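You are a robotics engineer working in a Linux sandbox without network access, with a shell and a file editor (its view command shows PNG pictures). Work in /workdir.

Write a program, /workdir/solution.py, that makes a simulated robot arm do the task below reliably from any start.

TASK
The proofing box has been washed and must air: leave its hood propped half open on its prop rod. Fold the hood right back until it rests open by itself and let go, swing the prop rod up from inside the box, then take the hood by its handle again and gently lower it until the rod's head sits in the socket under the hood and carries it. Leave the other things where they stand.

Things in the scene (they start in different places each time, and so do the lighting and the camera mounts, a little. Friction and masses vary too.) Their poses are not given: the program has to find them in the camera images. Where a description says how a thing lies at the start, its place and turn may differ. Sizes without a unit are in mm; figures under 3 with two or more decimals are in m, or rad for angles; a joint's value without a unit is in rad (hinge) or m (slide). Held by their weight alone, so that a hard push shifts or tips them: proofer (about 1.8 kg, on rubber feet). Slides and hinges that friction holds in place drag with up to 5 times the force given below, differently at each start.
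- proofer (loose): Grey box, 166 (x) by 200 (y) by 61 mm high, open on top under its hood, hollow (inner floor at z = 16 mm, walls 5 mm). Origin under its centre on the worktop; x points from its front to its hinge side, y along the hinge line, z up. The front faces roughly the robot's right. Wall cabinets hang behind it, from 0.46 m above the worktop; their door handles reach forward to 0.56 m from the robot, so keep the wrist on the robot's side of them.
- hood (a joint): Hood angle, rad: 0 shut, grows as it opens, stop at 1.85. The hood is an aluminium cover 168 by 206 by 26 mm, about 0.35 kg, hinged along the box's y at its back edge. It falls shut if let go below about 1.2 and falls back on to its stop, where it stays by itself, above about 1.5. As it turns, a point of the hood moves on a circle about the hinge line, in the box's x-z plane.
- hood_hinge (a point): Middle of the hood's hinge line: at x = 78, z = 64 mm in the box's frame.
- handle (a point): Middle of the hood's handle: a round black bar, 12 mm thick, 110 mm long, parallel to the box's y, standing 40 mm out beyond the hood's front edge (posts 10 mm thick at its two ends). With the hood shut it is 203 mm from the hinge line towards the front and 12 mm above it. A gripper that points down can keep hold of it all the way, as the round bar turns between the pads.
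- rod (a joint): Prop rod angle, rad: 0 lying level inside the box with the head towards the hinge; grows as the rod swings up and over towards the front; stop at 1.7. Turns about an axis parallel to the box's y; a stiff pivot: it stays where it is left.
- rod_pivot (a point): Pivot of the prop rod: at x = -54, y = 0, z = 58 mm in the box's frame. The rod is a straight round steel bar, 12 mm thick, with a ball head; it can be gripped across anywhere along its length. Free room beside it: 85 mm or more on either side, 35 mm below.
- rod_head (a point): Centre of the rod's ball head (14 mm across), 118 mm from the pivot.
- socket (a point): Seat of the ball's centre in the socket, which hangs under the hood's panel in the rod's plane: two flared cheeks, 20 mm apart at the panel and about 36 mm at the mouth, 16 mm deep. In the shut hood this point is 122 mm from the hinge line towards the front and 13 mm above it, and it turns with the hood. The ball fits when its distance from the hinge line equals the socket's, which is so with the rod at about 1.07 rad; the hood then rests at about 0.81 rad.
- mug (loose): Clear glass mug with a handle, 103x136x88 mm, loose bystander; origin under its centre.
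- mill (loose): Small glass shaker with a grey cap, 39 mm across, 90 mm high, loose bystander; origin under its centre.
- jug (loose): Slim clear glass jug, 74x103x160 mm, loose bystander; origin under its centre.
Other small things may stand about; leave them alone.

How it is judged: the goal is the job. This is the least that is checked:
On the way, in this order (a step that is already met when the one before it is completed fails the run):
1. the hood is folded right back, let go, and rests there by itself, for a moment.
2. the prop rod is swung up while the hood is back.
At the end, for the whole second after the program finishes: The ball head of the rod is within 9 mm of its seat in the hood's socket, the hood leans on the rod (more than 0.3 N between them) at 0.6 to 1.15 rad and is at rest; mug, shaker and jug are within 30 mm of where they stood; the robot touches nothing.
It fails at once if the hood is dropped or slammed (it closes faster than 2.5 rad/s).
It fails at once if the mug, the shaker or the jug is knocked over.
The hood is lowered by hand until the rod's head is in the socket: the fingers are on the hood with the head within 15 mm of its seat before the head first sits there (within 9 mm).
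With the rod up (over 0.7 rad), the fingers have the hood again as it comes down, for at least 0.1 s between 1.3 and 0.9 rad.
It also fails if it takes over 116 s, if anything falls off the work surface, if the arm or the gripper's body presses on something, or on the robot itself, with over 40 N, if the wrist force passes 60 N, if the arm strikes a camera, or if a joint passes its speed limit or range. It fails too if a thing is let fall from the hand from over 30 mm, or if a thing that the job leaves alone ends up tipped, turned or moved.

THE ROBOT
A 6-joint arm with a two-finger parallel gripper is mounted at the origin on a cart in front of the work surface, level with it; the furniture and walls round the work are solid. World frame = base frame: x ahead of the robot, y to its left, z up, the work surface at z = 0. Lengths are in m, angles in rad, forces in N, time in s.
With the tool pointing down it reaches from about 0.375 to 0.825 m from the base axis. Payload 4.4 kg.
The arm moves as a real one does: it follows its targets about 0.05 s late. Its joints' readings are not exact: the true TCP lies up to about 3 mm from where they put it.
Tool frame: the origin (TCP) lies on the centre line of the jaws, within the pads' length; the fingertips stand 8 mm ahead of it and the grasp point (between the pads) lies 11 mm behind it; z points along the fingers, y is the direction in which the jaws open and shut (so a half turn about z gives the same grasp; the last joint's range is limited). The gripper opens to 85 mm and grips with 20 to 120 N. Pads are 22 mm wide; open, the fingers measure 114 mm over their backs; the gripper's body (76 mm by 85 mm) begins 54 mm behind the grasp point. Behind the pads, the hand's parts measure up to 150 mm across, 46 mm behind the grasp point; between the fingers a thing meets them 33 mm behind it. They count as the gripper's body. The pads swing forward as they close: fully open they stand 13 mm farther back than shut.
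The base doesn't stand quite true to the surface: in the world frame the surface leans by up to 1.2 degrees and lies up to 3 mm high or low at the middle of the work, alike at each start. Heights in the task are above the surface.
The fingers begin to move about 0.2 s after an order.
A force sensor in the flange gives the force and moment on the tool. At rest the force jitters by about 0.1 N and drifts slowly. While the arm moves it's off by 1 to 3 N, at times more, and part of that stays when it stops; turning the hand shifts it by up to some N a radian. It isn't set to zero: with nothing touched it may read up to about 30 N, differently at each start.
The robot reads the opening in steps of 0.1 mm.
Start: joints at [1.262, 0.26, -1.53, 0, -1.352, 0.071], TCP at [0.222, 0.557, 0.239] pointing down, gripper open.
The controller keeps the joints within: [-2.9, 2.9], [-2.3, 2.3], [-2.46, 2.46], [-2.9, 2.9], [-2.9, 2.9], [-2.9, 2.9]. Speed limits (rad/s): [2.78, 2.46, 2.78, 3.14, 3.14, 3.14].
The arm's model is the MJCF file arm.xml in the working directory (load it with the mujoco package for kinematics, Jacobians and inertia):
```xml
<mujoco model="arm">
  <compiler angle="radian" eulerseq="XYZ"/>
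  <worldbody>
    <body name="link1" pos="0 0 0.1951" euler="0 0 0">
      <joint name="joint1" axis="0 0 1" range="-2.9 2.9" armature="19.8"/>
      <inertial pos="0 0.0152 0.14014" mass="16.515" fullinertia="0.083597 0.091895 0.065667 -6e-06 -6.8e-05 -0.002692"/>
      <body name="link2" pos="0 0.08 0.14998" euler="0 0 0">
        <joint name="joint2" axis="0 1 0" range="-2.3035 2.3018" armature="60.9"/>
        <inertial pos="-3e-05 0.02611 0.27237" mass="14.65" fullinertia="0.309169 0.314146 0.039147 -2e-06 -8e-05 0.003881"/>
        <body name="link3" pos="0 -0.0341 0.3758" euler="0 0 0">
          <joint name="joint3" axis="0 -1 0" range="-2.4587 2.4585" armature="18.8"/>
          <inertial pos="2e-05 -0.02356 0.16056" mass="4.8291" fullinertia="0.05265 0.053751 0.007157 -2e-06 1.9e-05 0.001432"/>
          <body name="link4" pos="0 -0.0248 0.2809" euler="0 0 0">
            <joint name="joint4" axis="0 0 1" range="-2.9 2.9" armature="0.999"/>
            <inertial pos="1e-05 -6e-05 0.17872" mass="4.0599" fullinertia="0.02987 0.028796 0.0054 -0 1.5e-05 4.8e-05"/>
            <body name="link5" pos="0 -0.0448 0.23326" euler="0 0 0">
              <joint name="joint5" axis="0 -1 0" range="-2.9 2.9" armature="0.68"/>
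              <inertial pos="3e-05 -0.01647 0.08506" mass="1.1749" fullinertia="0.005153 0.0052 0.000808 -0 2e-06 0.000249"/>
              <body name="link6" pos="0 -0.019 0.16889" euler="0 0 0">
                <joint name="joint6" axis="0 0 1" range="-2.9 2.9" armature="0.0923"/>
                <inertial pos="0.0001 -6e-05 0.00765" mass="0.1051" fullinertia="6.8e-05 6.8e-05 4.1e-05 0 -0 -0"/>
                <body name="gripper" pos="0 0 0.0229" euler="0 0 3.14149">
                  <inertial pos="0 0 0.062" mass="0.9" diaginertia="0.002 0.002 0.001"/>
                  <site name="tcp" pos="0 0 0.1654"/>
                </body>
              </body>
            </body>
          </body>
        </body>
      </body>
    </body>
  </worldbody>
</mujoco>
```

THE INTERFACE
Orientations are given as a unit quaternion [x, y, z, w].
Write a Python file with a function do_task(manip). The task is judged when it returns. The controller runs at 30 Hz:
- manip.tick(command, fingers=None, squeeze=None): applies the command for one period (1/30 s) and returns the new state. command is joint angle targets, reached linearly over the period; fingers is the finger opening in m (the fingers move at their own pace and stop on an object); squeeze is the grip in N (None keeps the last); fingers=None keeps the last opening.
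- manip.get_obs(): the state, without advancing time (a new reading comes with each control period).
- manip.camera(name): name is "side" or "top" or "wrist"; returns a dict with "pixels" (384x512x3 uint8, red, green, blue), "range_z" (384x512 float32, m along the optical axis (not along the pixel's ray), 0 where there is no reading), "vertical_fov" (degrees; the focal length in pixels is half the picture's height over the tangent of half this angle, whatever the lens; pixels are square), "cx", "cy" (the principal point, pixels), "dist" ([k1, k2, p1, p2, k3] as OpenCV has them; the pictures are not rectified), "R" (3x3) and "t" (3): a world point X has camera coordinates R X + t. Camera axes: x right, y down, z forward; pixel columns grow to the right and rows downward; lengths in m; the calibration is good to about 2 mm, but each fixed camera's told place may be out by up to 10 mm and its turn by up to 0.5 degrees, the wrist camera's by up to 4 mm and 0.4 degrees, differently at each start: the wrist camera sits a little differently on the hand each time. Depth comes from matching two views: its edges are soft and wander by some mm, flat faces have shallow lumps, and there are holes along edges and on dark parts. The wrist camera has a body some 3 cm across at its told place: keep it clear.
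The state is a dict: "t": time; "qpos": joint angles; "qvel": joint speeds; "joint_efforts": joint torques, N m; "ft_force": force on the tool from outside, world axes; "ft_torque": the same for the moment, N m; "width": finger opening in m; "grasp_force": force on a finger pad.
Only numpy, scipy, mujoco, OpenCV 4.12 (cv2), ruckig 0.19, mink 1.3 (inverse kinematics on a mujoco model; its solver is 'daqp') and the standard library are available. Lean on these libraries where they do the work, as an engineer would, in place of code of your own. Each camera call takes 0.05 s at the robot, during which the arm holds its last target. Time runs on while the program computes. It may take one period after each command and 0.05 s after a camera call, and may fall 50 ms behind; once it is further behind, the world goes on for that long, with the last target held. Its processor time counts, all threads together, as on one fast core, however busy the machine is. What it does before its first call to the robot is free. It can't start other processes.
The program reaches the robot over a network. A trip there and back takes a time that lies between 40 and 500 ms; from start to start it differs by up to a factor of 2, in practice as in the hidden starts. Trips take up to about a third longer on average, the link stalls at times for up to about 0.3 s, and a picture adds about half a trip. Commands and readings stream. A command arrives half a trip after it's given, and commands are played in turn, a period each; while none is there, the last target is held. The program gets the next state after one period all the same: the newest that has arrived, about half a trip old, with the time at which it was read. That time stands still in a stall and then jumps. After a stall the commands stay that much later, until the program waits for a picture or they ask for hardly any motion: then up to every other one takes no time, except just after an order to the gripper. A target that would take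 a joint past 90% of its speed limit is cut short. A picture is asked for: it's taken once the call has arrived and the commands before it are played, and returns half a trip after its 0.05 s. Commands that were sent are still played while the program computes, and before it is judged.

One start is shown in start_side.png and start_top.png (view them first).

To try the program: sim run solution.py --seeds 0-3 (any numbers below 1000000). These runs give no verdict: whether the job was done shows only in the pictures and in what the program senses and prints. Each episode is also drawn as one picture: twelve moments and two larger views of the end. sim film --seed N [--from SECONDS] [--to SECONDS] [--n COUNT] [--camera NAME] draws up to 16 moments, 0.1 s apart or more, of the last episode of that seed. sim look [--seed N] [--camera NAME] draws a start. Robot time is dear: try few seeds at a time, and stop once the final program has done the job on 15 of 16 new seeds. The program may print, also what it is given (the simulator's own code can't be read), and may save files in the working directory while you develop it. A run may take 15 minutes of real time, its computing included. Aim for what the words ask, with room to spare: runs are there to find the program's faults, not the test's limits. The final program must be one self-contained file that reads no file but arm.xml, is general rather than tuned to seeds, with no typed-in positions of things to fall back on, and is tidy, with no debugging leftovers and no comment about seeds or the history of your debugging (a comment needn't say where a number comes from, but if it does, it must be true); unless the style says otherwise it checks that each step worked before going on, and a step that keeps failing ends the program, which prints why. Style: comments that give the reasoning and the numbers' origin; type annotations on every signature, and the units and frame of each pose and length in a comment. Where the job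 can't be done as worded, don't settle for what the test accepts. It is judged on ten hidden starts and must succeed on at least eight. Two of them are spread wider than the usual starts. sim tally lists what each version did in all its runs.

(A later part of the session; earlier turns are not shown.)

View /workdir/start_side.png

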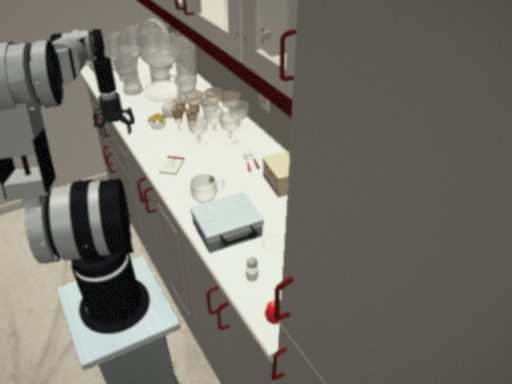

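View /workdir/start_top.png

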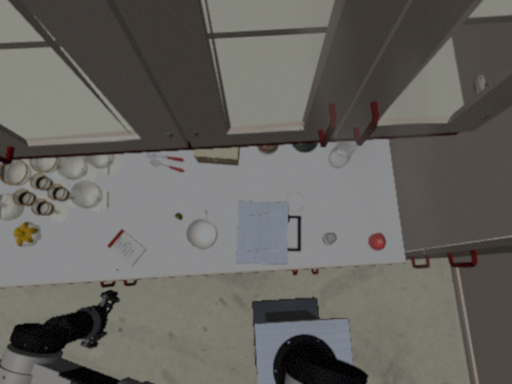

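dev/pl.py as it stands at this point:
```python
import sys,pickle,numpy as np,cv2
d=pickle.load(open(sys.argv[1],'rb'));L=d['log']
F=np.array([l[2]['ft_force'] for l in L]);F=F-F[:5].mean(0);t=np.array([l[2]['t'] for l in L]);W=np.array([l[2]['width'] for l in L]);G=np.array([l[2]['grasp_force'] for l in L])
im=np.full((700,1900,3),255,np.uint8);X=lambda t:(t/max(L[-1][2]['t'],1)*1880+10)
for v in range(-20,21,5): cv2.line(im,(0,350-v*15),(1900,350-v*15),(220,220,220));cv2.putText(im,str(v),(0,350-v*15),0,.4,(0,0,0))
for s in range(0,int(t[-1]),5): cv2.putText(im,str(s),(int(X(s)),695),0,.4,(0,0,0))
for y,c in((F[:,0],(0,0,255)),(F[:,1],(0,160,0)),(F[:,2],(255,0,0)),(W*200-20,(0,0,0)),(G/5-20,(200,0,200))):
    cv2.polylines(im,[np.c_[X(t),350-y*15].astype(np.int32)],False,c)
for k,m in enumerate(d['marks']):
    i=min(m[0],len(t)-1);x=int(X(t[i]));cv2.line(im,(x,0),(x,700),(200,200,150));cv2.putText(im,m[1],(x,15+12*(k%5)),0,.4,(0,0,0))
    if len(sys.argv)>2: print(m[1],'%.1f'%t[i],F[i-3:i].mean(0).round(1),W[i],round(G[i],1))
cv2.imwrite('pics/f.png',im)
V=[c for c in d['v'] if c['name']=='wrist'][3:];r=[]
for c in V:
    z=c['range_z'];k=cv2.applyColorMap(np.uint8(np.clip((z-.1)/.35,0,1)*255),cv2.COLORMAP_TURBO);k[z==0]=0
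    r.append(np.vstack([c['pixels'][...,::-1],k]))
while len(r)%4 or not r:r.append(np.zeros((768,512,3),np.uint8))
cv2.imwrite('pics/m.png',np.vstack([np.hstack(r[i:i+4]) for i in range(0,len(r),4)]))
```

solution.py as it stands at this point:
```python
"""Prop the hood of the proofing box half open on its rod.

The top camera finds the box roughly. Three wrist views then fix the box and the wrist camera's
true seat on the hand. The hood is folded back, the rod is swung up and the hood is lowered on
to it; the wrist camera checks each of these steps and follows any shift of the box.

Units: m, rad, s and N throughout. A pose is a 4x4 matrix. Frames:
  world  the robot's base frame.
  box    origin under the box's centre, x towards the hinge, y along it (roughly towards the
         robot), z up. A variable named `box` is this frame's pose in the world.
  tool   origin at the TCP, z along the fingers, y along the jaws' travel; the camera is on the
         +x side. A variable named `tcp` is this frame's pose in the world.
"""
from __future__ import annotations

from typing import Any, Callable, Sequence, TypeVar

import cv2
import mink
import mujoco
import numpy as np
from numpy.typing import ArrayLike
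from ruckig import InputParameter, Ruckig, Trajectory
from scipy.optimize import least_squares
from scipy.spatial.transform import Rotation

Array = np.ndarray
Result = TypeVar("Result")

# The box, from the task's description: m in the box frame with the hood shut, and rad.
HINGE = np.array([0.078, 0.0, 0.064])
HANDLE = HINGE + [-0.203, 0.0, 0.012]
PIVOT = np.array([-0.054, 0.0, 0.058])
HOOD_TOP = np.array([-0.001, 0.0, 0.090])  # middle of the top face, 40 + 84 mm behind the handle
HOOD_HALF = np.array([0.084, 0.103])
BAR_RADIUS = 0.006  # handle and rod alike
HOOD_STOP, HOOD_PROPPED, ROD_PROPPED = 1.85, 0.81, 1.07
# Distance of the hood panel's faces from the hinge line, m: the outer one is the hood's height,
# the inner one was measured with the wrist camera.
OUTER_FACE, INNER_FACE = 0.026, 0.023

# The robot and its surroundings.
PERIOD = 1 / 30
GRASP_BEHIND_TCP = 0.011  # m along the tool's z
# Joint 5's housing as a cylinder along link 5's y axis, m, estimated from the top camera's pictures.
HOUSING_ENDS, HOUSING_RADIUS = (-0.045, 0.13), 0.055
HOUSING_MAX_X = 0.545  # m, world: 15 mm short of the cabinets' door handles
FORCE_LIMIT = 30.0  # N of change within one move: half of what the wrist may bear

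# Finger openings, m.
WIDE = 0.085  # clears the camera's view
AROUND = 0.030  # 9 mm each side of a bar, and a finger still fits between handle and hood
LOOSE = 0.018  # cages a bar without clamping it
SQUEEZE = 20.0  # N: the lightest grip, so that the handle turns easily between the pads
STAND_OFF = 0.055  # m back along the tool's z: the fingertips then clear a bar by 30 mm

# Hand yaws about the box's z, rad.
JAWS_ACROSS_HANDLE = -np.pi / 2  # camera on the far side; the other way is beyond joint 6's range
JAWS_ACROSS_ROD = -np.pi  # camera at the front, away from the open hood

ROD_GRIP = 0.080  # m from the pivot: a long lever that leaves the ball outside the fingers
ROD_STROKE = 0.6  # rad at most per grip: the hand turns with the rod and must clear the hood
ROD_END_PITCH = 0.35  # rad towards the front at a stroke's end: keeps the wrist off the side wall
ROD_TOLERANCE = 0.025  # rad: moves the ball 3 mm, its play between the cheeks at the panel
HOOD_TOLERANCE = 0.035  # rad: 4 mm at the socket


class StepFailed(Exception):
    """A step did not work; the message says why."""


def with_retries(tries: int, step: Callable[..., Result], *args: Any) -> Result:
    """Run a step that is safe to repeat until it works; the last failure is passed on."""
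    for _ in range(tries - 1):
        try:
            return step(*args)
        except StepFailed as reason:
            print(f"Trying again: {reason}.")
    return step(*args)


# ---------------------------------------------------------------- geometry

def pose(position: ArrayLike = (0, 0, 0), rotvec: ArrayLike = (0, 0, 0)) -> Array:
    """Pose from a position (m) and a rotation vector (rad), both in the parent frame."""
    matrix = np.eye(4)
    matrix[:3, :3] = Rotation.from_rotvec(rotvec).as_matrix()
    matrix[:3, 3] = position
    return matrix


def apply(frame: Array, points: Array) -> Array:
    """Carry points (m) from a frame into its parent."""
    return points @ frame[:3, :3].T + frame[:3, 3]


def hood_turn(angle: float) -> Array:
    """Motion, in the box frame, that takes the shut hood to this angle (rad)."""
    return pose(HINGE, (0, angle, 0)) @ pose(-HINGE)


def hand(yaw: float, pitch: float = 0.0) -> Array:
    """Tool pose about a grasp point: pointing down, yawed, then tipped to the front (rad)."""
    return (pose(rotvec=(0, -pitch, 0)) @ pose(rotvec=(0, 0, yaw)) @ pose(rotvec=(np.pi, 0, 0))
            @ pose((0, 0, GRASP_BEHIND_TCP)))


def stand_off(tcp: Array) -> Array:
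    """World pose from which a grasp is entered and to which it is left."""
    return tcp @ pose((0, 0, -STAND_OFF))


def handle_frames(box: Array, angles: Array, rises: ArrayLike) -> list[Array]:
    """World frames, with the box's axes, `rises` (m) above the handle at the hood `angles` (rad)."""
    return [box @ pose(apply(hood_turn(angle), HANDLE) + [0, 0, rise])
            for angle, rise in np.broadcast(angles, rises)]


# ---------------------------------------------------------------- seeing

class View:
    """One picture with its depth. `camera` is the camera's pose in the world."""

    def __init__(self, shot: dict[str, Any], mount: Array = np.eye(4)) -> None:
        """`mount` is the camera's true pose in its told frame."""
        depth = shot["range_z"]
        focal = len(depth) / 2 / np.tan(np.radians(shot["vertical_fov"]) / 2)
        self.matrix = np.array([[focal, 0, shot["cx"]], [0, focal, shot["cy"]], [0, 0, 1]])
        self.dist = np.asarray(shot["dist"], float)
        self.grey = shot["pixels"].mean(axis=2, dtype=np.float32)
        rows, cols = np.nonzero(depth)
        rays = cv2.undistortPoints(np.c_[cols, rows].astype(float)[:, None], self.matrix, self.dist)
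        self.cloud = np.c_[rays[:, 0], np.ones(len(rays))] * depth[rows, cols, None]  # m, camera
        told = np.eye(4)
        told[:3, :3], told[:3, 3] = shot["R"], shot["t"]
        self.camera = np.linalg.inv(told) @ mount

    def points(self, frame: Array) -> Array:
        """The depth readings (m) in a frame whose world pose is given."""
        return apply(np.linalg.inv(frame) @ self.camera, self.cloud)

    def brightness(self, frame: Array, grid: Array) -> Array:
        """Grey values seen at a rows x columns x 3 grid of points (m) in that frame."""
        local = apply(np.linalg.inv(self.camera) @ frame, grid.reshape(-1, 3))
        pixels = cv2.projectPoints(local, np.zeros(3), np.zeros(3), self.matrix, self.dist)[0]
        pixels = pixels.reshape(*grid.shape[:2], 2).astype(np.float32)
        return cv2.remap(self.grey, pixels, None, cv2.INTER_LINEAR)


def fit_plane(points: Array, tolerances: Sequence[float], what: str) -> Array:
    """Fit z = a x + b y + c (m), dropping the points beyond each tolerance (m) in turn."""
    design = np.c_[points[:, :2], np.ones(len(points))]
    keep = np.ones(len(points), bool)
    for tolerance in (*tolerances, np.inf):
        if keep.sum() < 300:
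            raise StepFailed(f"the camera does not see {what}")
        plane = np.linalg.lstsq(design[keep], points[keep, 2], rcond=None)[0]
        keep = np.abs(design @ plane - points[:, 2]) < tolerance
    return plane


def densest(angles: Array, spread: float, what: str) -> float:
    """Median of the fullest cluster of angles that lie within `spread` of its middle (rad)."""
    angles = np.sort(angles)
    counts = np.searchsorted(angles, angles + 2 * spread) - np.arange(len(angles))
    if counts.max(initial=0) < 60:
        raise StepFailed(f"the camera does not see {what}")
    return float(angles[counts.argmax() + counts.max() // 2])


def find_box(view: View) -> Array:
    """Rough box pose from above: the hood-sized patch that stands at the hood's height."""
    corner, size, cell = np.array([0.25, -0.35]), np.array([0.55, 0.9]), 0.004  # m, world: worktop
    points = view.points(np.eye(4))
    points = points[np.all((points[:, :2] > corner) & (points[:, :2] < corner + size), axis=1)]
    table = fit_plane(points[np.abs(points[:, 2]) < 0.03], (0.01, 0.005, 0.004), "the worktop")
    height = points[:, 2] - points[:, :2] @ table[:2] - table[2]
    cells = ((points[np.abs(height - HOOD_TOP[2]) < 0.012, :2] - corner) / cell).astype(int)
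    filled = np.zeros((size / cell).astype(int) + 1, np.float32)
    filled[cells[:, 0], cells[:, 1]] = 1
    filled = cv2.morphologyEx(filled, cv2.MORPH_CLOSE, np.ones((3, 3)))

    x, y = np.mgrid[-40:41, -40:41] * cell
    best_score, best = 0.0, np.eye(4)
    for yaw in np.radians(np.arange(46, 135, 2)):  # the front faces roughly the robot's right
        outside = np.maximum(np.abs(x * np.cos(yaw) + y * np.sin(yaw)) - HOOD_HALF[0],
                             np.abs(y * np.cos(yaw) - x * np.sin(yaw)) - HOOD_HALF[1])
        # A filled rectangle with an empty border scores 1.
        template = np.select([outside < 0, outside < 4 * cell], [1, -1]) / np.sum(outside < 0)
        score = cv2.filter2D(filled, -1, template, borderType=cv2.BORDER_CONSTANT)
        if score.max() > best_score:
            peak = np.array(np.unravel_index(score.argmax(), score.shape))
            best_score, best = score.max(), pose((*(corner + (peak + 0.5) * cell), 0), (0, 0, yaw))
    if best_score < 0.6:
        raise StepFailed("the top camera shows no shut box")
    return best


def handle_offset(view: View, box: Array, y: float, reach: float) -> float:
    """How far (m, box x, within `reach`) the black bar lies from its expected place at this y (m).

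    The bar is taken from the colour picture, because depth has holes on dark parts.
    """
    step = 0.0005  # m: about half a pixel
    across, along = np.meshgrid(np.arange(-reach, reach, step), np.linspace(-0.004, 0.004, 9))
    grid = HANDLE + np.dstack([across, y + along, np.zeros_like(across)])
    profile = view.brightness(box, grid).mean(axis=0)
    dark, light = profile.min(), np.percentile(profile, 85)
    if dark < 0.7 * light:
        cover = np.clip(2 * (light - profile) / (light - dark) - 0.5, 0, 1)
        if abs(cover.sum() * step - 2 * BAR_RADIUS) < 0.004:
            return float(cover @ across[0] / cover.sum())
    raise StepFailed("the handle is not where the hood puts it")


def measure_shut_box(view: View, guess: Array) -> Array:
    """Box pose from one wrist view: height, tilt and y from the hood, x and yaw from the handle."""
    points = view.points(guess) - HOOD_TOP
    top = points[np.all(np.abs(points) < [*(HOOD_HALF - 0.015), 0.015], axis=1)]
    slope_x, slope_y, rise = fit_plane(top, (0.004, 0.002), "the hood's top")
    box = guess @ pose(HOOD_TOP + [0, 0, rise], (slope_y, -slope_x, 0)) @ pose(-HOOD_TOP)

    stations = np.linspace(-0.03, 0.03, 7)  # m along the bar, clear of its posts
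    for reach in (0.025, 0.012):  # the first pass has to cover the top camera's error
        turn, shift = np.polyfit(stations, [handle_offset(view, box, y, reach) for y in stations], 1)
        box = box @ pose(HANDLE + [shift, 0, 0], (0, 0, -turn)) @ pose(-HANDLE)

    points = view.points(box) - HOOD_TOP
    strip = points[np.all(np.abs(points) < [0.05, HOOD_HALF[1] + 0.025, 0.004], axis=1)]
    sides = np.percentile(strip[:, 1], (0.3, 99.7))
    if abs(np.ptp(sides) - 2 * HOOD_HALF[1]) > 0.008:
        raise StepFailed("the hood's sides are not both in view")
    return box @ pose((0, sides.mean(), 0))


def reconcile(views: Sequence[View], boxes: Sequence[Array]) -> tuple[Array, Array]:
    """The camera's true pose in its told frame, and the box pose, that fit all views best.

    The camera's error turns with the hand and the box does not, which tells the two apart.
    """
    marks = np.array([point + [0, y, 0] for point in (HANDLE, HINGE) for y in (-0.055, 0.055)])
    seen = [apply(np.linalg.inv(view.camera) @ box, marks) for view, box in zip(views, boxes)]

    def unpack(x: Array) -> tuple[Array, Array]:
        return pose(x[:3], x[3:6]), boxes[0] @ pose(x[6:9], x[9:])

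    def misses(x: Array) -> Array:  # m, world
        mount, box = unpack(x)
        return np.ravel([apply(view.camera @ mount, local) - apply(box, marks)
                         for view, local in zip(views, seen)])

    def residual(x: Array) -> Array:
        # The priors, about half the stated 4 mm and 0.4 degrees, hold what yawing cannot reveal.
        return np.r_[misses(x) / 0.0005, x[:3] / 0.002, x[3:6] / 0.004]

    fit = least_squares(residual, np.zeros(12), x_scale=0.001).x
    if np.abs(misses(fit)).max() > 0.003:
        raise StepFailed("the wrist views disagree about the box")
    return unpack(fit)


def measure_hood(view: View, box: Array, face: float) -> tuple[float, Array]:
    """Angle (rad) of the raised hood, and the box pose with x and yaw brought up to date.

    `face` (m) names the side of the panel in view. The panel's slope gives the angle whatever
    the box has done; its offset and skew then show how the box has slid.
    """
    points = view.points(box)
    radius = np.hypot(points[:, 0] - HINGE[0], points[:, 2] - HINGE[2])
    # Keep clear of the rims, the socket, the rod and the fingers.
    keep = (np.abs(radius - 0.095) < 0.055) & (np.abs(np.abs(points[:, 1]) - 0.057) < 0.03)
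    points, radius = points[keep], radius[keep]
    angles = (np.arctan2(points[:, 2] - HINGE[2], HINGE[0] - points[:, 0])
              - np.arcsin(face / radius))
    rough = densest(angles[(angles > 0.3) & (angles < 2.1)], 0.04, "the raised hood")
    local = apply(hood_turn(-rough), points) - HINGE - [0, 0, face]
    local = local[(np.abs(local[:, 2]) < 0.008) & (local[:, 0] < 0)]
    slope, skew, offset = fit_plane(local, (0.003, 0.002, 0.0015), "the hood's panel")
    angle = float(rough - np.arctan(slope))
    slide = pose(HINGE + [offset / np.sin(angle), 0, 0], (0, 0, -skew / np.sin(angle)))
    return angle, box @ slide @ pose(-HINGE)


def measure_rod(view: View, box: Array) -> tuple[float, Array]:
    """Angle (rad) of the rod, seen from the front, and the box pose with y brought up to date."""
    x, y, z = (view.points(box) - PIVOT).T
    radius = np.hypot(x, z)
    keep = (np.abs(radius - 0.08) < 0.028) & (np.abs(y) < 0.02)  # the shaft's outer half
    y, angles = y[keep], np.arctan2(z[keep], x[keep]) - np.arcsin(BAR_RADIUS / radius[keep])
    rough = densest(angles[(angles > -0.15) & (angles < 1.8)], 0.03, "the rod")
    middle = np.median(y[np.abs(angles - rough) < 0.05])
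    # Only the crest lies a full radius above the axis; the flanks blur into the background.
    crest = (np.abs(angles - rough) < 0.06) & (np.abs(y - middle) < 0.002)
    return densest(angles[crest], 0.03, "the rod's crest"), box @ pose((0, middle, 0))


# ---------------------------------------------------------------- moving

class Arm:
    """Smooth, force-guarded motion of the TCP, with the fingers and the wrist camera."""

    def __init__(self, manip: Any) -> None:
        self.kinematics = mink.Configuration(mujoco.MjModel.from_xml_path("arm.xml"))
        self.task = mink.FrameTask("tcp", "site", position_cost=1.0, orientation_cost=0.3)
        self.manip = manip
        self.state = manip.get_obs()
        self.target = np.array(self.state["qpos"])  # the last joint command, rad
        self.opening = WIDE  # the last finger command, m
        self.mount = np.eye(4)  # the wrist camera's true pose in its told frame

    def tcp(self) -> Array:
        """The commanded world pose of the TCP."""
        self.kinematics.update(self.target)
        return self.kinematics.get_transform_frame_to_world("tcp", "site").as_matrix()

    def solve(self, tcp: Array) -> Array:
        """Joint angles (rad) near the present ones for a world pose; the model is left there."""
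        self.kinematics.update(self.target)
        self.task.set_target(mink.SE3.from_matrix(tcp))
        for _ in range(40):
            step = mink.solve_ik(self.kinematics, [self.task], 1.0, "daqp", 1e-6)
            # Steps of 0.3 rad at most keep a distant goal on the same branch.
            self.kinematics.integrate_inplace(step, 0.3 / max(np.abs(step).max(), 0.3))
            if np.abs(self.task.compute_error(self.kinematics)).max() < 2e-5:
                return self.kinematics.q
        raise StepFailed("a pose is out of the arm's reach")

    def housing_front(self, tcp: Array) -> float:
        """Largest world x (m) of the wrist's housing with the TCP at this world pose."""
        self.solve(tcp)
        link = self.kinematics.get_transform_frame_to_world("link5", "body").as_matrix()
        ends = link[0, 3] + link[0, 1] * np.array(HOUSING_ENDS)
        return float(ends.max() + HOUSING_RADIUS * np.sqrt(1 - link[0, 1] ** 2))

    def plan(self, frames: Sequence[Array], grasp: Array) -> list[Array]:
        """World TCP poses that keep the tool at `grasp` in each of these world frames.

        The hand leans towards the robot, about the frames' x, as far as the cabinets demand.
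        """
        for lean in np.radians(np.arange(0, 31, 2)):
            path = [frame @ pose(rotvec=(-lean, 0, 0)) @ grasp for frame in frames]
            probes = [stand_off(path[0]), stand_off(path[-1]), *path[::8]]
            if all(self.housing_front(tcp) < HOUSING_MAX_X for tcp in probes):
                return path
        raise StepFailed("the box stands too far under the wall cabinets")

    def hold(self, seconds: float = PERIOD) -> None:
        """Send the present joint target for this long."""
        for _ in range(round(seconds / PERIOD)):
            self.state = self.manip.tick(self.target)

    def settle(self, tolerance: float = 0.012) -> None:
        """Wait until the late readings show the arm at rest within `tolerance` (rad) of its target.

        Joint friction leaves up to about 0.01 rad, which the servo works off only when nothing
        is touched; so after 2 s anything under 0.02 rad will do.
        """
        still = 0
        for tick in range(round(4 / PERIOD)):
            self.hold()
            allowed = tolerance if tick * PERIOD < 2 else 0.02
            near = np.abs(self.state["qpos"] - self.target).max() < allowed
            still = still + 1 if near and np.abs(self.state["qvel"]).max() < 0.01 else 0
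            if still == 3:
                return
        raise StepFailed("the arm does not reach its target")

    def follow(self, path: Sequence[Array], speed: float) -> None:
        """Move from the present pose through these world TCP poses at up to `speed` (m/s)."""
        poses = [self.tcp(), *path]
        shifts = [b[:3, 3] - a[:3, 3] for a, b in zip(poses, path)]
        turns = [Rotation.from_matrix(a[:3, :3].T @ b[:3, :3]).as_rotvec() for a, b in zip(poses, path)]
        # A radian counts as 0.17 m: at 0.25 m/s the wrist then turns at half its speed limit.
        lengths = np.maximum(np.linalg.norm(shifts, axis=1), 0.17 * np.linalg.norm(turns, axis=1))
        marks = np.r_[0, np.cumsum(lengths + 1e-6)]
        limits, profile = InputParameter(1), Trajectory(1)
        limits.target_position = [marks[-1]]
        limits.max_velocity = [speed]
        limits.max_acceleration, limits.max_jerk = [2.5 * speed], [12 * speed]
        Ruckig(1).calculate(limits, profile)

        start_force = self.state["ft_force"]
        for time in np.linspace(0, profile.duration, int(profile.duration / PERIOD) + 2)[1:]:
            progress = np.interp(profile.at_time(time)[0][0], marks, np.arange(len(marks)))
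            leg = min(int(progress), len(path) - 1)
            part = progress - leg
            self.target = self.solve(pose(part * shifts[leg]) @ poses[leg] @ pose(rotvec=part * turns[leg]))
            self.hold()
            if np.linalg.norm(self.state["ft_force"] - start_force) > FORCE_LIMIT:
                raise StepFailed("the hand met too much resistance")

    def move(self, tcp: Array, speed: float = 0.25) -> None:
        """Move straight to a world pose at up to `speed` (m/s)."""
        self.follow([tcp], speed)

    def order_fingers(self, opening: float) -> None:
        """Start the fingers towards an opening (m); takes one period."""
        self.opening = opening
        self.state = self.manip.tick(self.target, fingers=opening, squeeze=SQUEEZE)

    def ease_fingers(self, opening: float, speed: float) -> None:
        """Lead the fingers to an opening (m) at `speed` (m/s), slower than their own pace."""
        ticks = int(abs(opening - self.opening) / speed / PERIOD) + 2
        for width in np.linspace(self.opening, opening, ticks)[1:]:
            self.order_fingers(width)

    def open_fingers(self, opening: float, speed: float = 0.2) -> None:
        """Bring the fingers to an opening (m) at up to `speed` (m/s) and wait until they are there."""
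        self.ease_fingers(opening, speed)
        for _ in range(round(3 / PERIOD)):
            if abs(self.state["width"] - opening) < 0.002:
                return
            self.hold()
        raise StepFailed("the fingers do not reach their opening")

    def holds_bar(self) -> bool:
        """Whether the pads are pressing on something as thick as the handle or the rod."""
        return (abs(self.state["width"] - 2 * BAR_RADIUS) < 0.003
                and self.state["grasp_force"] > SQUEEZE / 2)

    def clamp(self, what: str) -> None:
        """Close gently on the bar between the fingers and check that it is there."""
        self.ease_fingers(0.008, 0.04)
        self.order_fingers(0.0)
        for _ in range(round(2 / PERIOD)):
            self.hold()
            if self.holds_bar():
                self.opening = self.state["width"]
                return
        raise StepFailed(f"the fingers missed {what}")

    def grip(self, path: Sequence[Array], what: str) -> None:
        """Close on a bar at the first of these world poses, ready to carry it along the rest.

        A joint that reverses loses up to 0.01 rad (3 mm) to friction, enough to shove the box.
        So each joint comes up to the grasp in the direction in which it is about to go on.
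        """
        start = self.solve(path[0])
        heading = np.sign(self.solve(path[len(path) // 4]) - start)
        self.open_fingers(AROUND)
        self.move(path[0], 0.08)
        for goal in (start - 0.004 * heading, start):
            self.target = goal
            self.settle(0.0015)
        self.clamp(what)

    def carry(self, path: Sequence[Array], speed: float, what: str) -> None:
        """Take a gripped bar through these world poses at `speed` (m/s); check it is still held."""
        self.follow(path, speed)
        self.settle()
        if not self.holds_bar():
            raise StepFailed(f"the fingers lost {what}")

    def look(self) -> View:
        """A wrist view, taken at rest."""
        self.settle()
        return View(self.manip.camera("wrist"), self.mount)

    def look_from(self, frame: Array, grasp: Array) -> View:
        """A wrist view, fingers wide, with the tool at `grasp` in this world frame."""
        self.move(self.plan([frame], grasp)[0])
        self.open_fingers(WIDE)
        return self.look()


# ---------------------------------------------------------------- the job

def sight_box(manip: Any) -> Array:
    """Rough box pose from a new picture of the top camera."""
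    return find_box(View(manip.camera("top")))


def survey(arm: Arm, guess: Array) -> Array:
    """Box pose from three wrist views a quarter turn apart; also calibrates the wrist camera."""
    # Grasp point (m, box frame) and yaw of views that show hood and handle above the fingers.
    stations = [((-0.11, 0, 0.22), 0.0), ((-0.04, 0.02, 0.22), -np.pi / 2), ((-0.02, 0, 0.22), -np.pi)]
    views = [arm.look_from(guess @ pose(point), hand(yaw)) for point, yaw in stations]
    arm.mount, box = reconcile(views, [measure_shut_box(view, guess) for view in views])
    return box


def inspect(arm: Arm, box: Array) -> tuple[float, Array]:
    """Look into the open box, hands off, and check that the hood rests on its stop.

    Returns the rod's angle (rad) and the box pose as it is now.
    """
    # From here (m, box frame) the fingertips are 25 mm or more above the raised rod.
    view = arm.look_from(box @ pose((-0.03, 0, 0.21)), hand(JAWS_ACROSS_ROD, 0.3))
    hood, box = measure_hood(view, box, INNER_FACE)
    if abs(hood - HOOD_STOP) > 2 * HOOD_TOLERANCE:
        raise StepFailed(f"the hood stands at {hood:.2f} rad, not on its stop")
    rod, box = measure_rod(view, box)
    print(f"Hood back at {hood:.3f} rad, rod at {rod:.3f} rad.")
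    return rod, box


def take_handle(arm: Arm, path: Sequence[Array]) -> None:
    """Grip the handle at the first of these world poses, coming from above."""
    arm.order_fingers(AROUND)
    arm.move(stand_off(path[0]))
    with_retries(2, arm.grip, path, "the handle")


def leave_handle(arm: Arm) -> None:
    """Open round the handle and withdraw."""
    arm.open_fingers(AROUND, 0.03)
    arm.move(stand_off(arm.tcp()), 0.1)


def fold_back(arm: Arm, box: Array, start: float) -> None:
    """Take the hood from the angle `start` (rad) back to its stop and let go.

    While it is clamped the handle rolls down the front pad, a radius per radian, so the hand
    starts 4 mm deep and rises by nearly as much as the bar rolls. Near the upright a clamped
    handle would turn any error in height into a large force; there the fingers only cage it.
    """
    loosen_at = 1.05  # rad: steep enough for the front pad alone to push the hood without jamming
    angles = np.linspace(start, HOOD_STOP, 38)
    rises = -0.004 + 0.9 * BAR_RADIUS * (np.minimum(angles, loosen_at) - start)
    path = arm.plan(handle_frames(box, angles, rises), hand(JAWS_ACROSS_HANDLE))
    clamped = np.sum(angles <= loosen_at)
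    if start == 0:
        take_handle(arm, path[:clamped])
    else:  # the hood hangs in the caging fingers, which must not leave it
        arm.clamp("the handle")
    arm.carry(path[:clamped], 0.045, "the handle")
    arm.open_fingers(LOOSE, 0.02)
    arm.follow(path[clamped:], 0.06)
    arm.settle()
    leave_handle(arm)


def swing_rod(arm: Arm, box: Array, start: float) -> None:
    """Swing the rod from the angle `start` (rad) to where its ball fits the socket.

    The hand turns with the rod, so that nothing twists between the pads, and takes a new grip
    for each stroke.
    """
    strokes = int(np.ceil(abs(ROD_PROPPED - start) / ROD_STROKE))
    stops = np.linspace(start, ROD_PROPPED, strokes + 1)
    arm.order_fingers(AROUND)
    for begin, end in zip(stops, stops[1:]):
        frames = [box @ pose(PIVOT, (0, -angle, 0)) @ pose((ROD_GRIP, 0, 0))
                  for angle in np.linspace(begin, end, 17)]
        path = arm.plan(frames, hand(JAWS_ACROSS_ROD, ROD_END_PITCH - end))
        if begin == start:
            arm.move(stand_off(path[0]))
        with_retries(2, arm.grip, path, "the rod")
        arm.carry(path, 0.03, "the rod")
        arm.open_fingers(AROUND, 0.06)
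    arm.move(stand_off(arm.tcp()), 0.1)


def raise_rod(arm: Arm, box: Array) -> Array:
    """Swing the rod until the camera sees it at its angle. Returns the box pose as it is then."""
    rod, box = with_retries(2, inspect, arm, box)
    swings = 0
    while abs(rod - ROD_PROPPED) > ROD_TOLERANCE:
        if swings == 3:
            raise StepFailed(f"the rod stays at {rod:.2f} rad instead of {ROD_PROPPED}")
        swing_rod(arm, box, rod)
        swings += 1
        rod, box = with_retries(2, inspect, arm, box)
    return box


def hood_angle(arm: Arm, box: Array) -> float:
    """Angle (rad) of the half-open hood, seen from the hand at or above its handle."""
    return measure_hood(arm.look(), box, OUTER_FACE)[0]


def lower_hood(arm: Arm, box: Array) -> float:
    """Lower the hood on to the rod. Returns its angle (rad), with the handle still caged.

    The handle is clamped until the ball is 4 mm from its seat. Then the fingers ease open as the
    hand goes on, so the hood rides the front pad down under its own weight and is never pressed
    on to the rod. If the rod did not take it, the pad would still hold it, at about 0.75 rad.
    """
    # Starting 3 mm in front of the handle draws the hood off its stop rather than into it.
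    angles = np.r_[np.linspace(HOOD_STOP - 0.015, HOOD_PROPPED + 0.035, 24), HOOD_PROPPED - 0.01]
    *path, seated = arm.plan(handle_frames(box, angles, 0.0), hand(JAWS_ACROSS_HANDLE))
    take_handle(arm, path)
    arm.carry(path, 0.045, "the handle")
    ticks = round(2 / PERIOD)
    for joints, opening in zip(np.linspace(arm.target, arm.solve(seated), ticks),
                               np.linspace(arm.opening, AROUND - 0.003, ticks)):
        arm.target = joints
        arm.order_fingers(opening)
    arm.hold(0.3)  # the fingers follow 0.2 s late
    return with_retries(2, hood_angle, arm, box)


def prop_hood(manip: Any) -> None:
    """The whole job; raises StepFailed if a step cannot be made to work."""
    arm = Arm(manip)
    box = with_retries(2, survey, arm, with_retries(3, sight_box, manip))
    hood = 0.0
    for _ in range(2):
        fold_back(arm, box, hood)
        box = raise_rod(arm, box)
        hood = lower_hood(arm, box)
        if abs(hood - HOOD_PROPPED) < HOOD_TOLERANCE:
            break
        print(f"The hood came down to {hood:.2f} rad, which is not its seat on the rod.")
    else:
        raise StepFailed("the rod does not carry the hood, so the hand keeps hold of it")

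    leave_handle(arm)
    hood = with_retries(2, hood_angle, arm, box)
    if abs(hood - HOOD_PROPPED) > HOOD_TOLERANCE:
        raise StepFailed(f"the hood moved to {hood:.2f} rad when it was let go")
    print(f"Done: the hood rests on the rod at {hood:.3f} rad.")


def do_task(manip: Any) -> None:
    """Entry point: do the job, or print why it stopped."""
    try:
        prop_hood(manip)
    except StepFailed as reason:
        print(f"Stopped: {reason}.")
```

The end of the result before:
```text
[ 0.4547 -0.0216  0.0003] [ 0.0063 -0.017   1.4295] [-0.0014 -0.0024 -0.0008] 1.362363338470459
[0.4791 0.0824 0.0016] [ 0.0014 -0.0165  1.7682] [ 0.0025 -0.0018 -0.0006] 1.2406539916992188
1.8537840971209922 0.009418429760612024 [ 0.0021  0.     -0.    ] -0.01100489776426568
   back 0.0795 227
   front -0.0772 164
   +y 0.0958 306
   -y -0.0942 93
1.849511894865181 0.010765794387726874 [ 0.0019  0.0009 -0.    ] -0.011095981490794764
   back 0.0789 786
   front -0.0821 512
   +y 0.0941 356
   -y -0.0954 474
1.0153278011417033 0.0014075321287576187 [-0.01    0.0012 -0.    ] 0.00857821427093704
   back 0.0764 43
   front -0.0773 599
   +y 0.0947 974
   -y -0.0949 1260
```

```bash
cd /workdir; sed -i 's/OUTER_FACE, INNER_FACE = 0.026, 0.023/OUTER_FACE, INNER_FACE = 0.026, 0.022/' solution.py; cat solution.py dev/wrap.txt > dev/run.py; sim run dev/run.py --seeds 1; python dev/pl.py $(ls -t data/r_* | head -1)
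```

View /workdir/pics/m.png

View /workdir/pics/f.png

```text
seed 1: ran (73.79 s, 0.07 s of it while the program computed)
  peaks (forces smoothed over 0.04 s; joint_speed as a share of its limit): {'wrist_N': 16.99, 'joint_speed': 0.55}
  printed:
    box [0.479 0.082 0.001] yaw 101 mount [ 2.8 -1.9 -0.3]
       t 31.2 angle 0.013 shift [0.2 0.2] deg 0.1
    Hood back at 1.848 rad, rod at 0.013 rad.
       t 54.5 angle 1.056 shift [ 0.1 -0.1] deg 0.5
    Hood back at 1.848 rad, rod at 1.056 rad.
       t 69.2 angle 0.807 shift [-0.5  0.4] deg 0.2
       t 71.9 angle 0.810 shift [-0.5  0.4] deg 0.2
    Done: the hood rests on the rod at 0.810 rad.
    saved data/r_0.1579_0.5689.pkl t 71.8667
seed 1 drawn, picture: /workdir/pics/film_8_1.png
1 run
```

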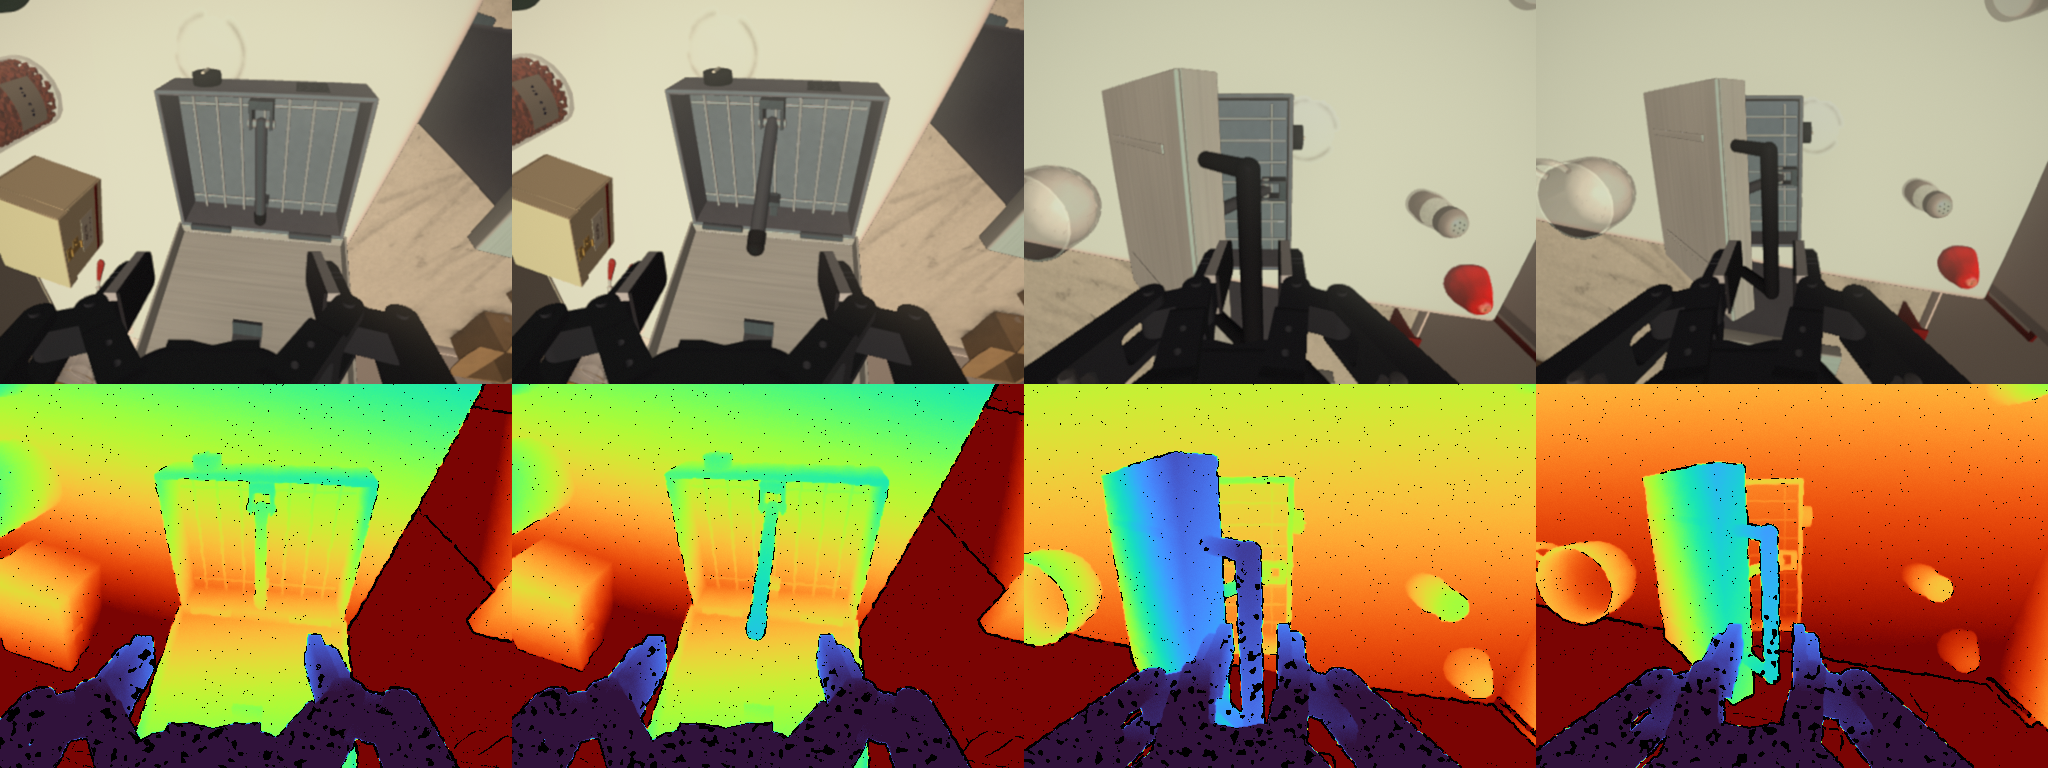

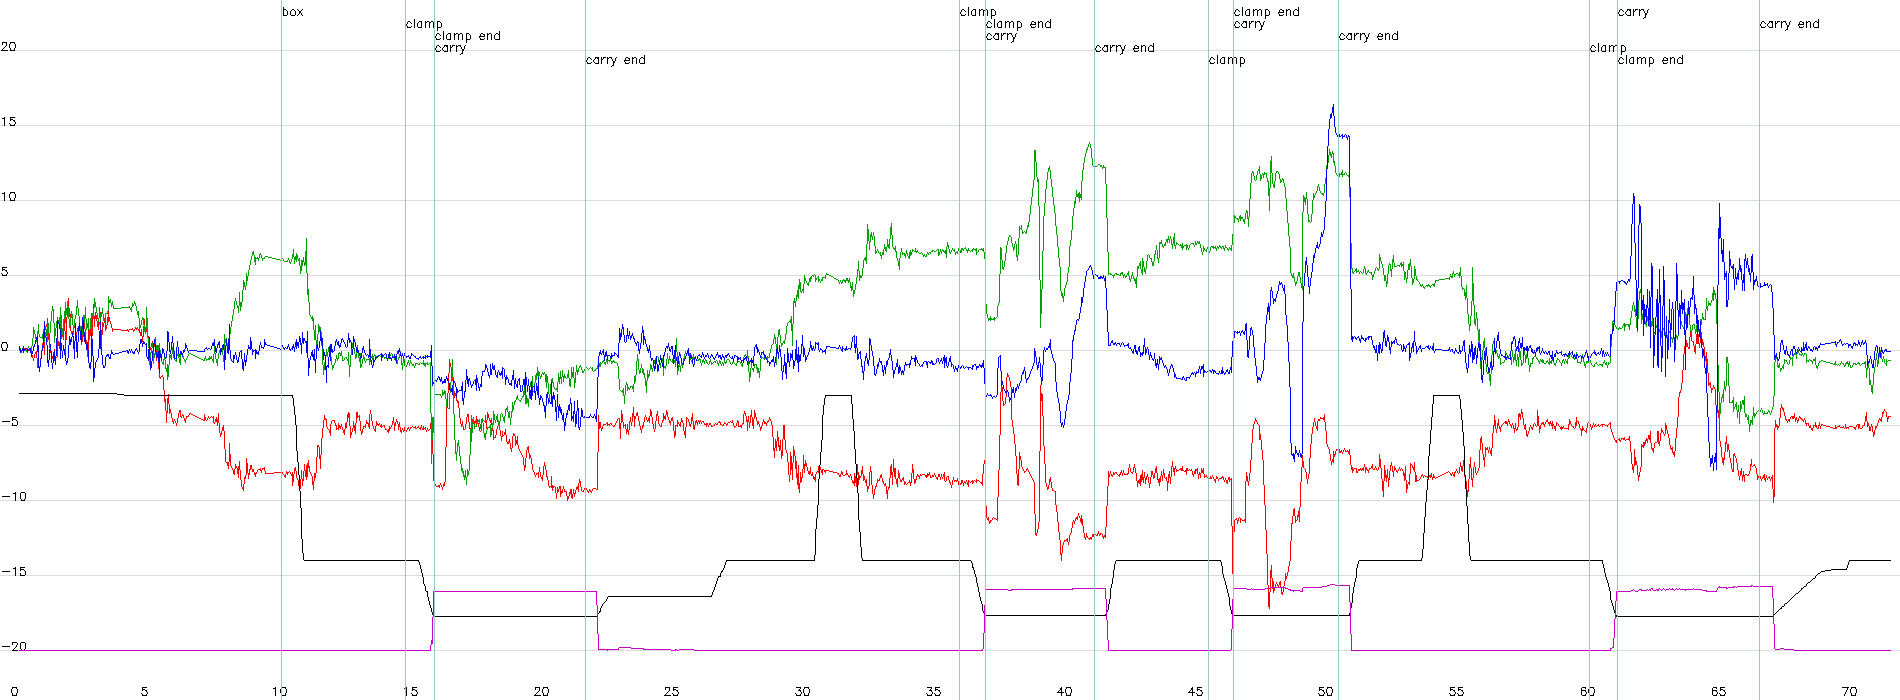

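View /workdir/pics/film_8_1.png

```bash
cd /workdir; sim run dev/run.py --seeds 2-5; sim run dev/run.py --seeds 0
```

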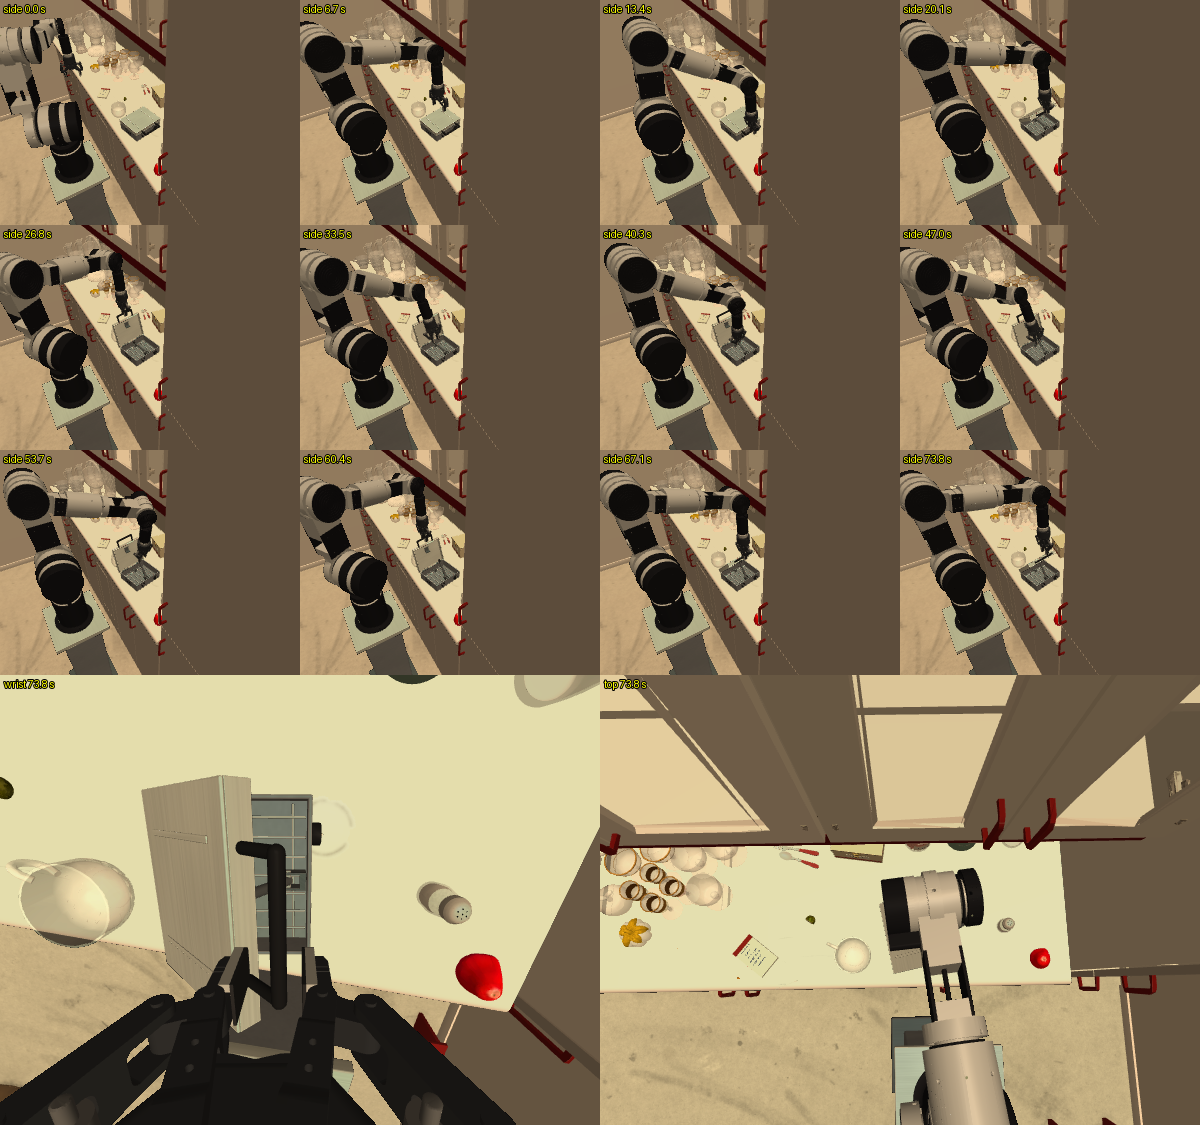

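```text
seed 2: ran (72.38 s, 0.13 s of it while the program computed)
  peaks (forces smoothed over 0.04 s; joint_speed as a share of its limit): {'wrist_N': 22.33, 'joint_speed': 0.54}
  printed:
    box [0.469 0.091 0.001] yaw 103 mount [-0.3 -3.2 -0.9]
       t 30.4 angle 0.027 shift [ 0.5 -0.2] deg 0.2
    Hood back at 1.847 rad, rod at 0.027 rad.
       t 54.2 angle 1.049 shift [ 0.1 -0.8] deg 0.1
    Hood back at 1.848 rad, rod at 1.049 rad.
       t 68.4 angle 0.810 shift [-1.1  0.3] deg -0.7
       t 70.7 angle 0.813 shift [-1.   0.3] deg -0.7
    Done: the hood rests on the rod at 0.813 rad.
    saved data/r_0.1661_0.5902.pkl t 70.65
seed 3: ran (82.15 s, 0.05 s of it while the program computed)
  peaks (forces smoothed over 0.04 s; joint_speed as a share of its limit): {'wrist_N': 22.89, 'joint_speed': 0.54}
  printed:
    box [0.469 0.162 0.003] yaw 94 mount [ 0.  -0.1 -0.1]
       t 30.3 angle -0.001 shift [-1.8 -0.6] deg 0.7
    Hood back at 1.847 rad, rod at -0.001 rad.
       t 53.1 angle 0.976 shift [-6.9  0.6] deg 0.5
    Hood back at 1.847 rad, rod at 0.976 rad.
       t 63.7 angle 1.070 shift [-6.9  1.2] deg 0.4
    Hood back at 1.847 rad, rod at 1.070 rad.
       t 78.1 angle 0.805 shift [-7.6  2. ] deg -0.2
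       t 80.4 angle 0.806 shift [-7.3  2. ] deg -0.2
    Done: the hood rests on the rod at 0.806 rad.
    saved data/r_0.1511_0.5882.pkl t 80.3917
seed 4: ran (54.22 s, 0.11 s of it while the program computed)
  peaks (forces smoothed over 0.04 s; joint_speed as a share of its limit): {'wrist_N': 33.13, 'joint_speed': 0.55}
  printed:
    box [ 0.459  0.038 -0.003] yaw 78 mount [0.3 0.2 0.1]
       t 33.2 angle 0.025 shift [-0.1 -0.7] deg 0.4
    Hood back at 1.850 rad, rod at 0.025 rad.
    Stopped: the hand met too much resistance.
    saved data/r_0.1866_0.5952.pkl t 52.4833
seed 5: ran (85.28 s, 0.17 s of it while the program computed)
  peaks (forces smoothed over 0.04 s; joint_speed as a share of its limit): {'wrist_N': 27.53, 'joint_speed': 0.55}
  printed:
    box [ 0.446  0.068 -0.002] yaw 90 mount [-0.8  1.8  0.6]
       t 31.6 angle 0.004 shift [2.  0.1] deg 0.1
    Hood back at 1.845 rad, rod at 0.004 rad.
       t 55.1 angle 0.961 shift [-5.9  1.2] deg 0.2
    Hood back at 1.847 rad, rod at 0.961 rad.
       t 65.9 angle 1.071 shift [-6.   1.5] deg 0.2
    Hood back at 1.847 rad, rod at 1.071 rad.
       t 80.9 angle 0.807 shift [-9.5  3.2] deg -1.1
       t 83.5 angle 0.809 shift [-9.6  3.1] deg -1.1
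    Done: the hood rests on the rod at 0.809 rad.
    saved data/r_0.1674_0.5917.pkl t 83.45
seed 2 drawn, picture: /workdir/pics/film_12_2.png
seed 3 drawn, picture: /workdir/pics/film_12_3.png
seed 4 drawn, picture: /workdir/pics/film_12_4.png
seed 5 drawn, picture: /workdir/pics/film_12_5.png
4 run
seed 0: ran (89.2 s, 0.1 s of it while the program computed)
  peaks (forces smoothed over 0.04 s; joint_speed as a share of its limit): {'wrist_N': 20.44, 'joint_speed': 0.54}
  printed:
    box [ 0.455 -0.022  0.   ] yaw 82 mount [-1.3 -2.3 -0.8]
       t 33.3 angle 0.033 shift [0.5 0. ] deg -0.0
    Hood back at 1.848 rad, rod at 0.033 rad.
       t 57.5 angle 1.033 shift [-1.  -1.8] deg 0.1
    Hood back at 1.848 rad, rod at 1.033 rad.
       t 69.0 angle 1.068 shift [-1.1 -1.5] deg 0.1
    Hood back at 1.848 rad, rod at 1.068 rad.
       t 84.2 angle 0.806 shift [-4.1 -0.1] deg -1.0
       t 87.2 angle 0.807 shift [-3.8  0. ] deg -1.1
    Done: the hood rests on the rod at 0.807 rad.
    saved data/r_0.1634_0.6077.pkl t 87.2
seed 0 drawn, picture: /workdir/pics/film_13_0.png
1 run
```

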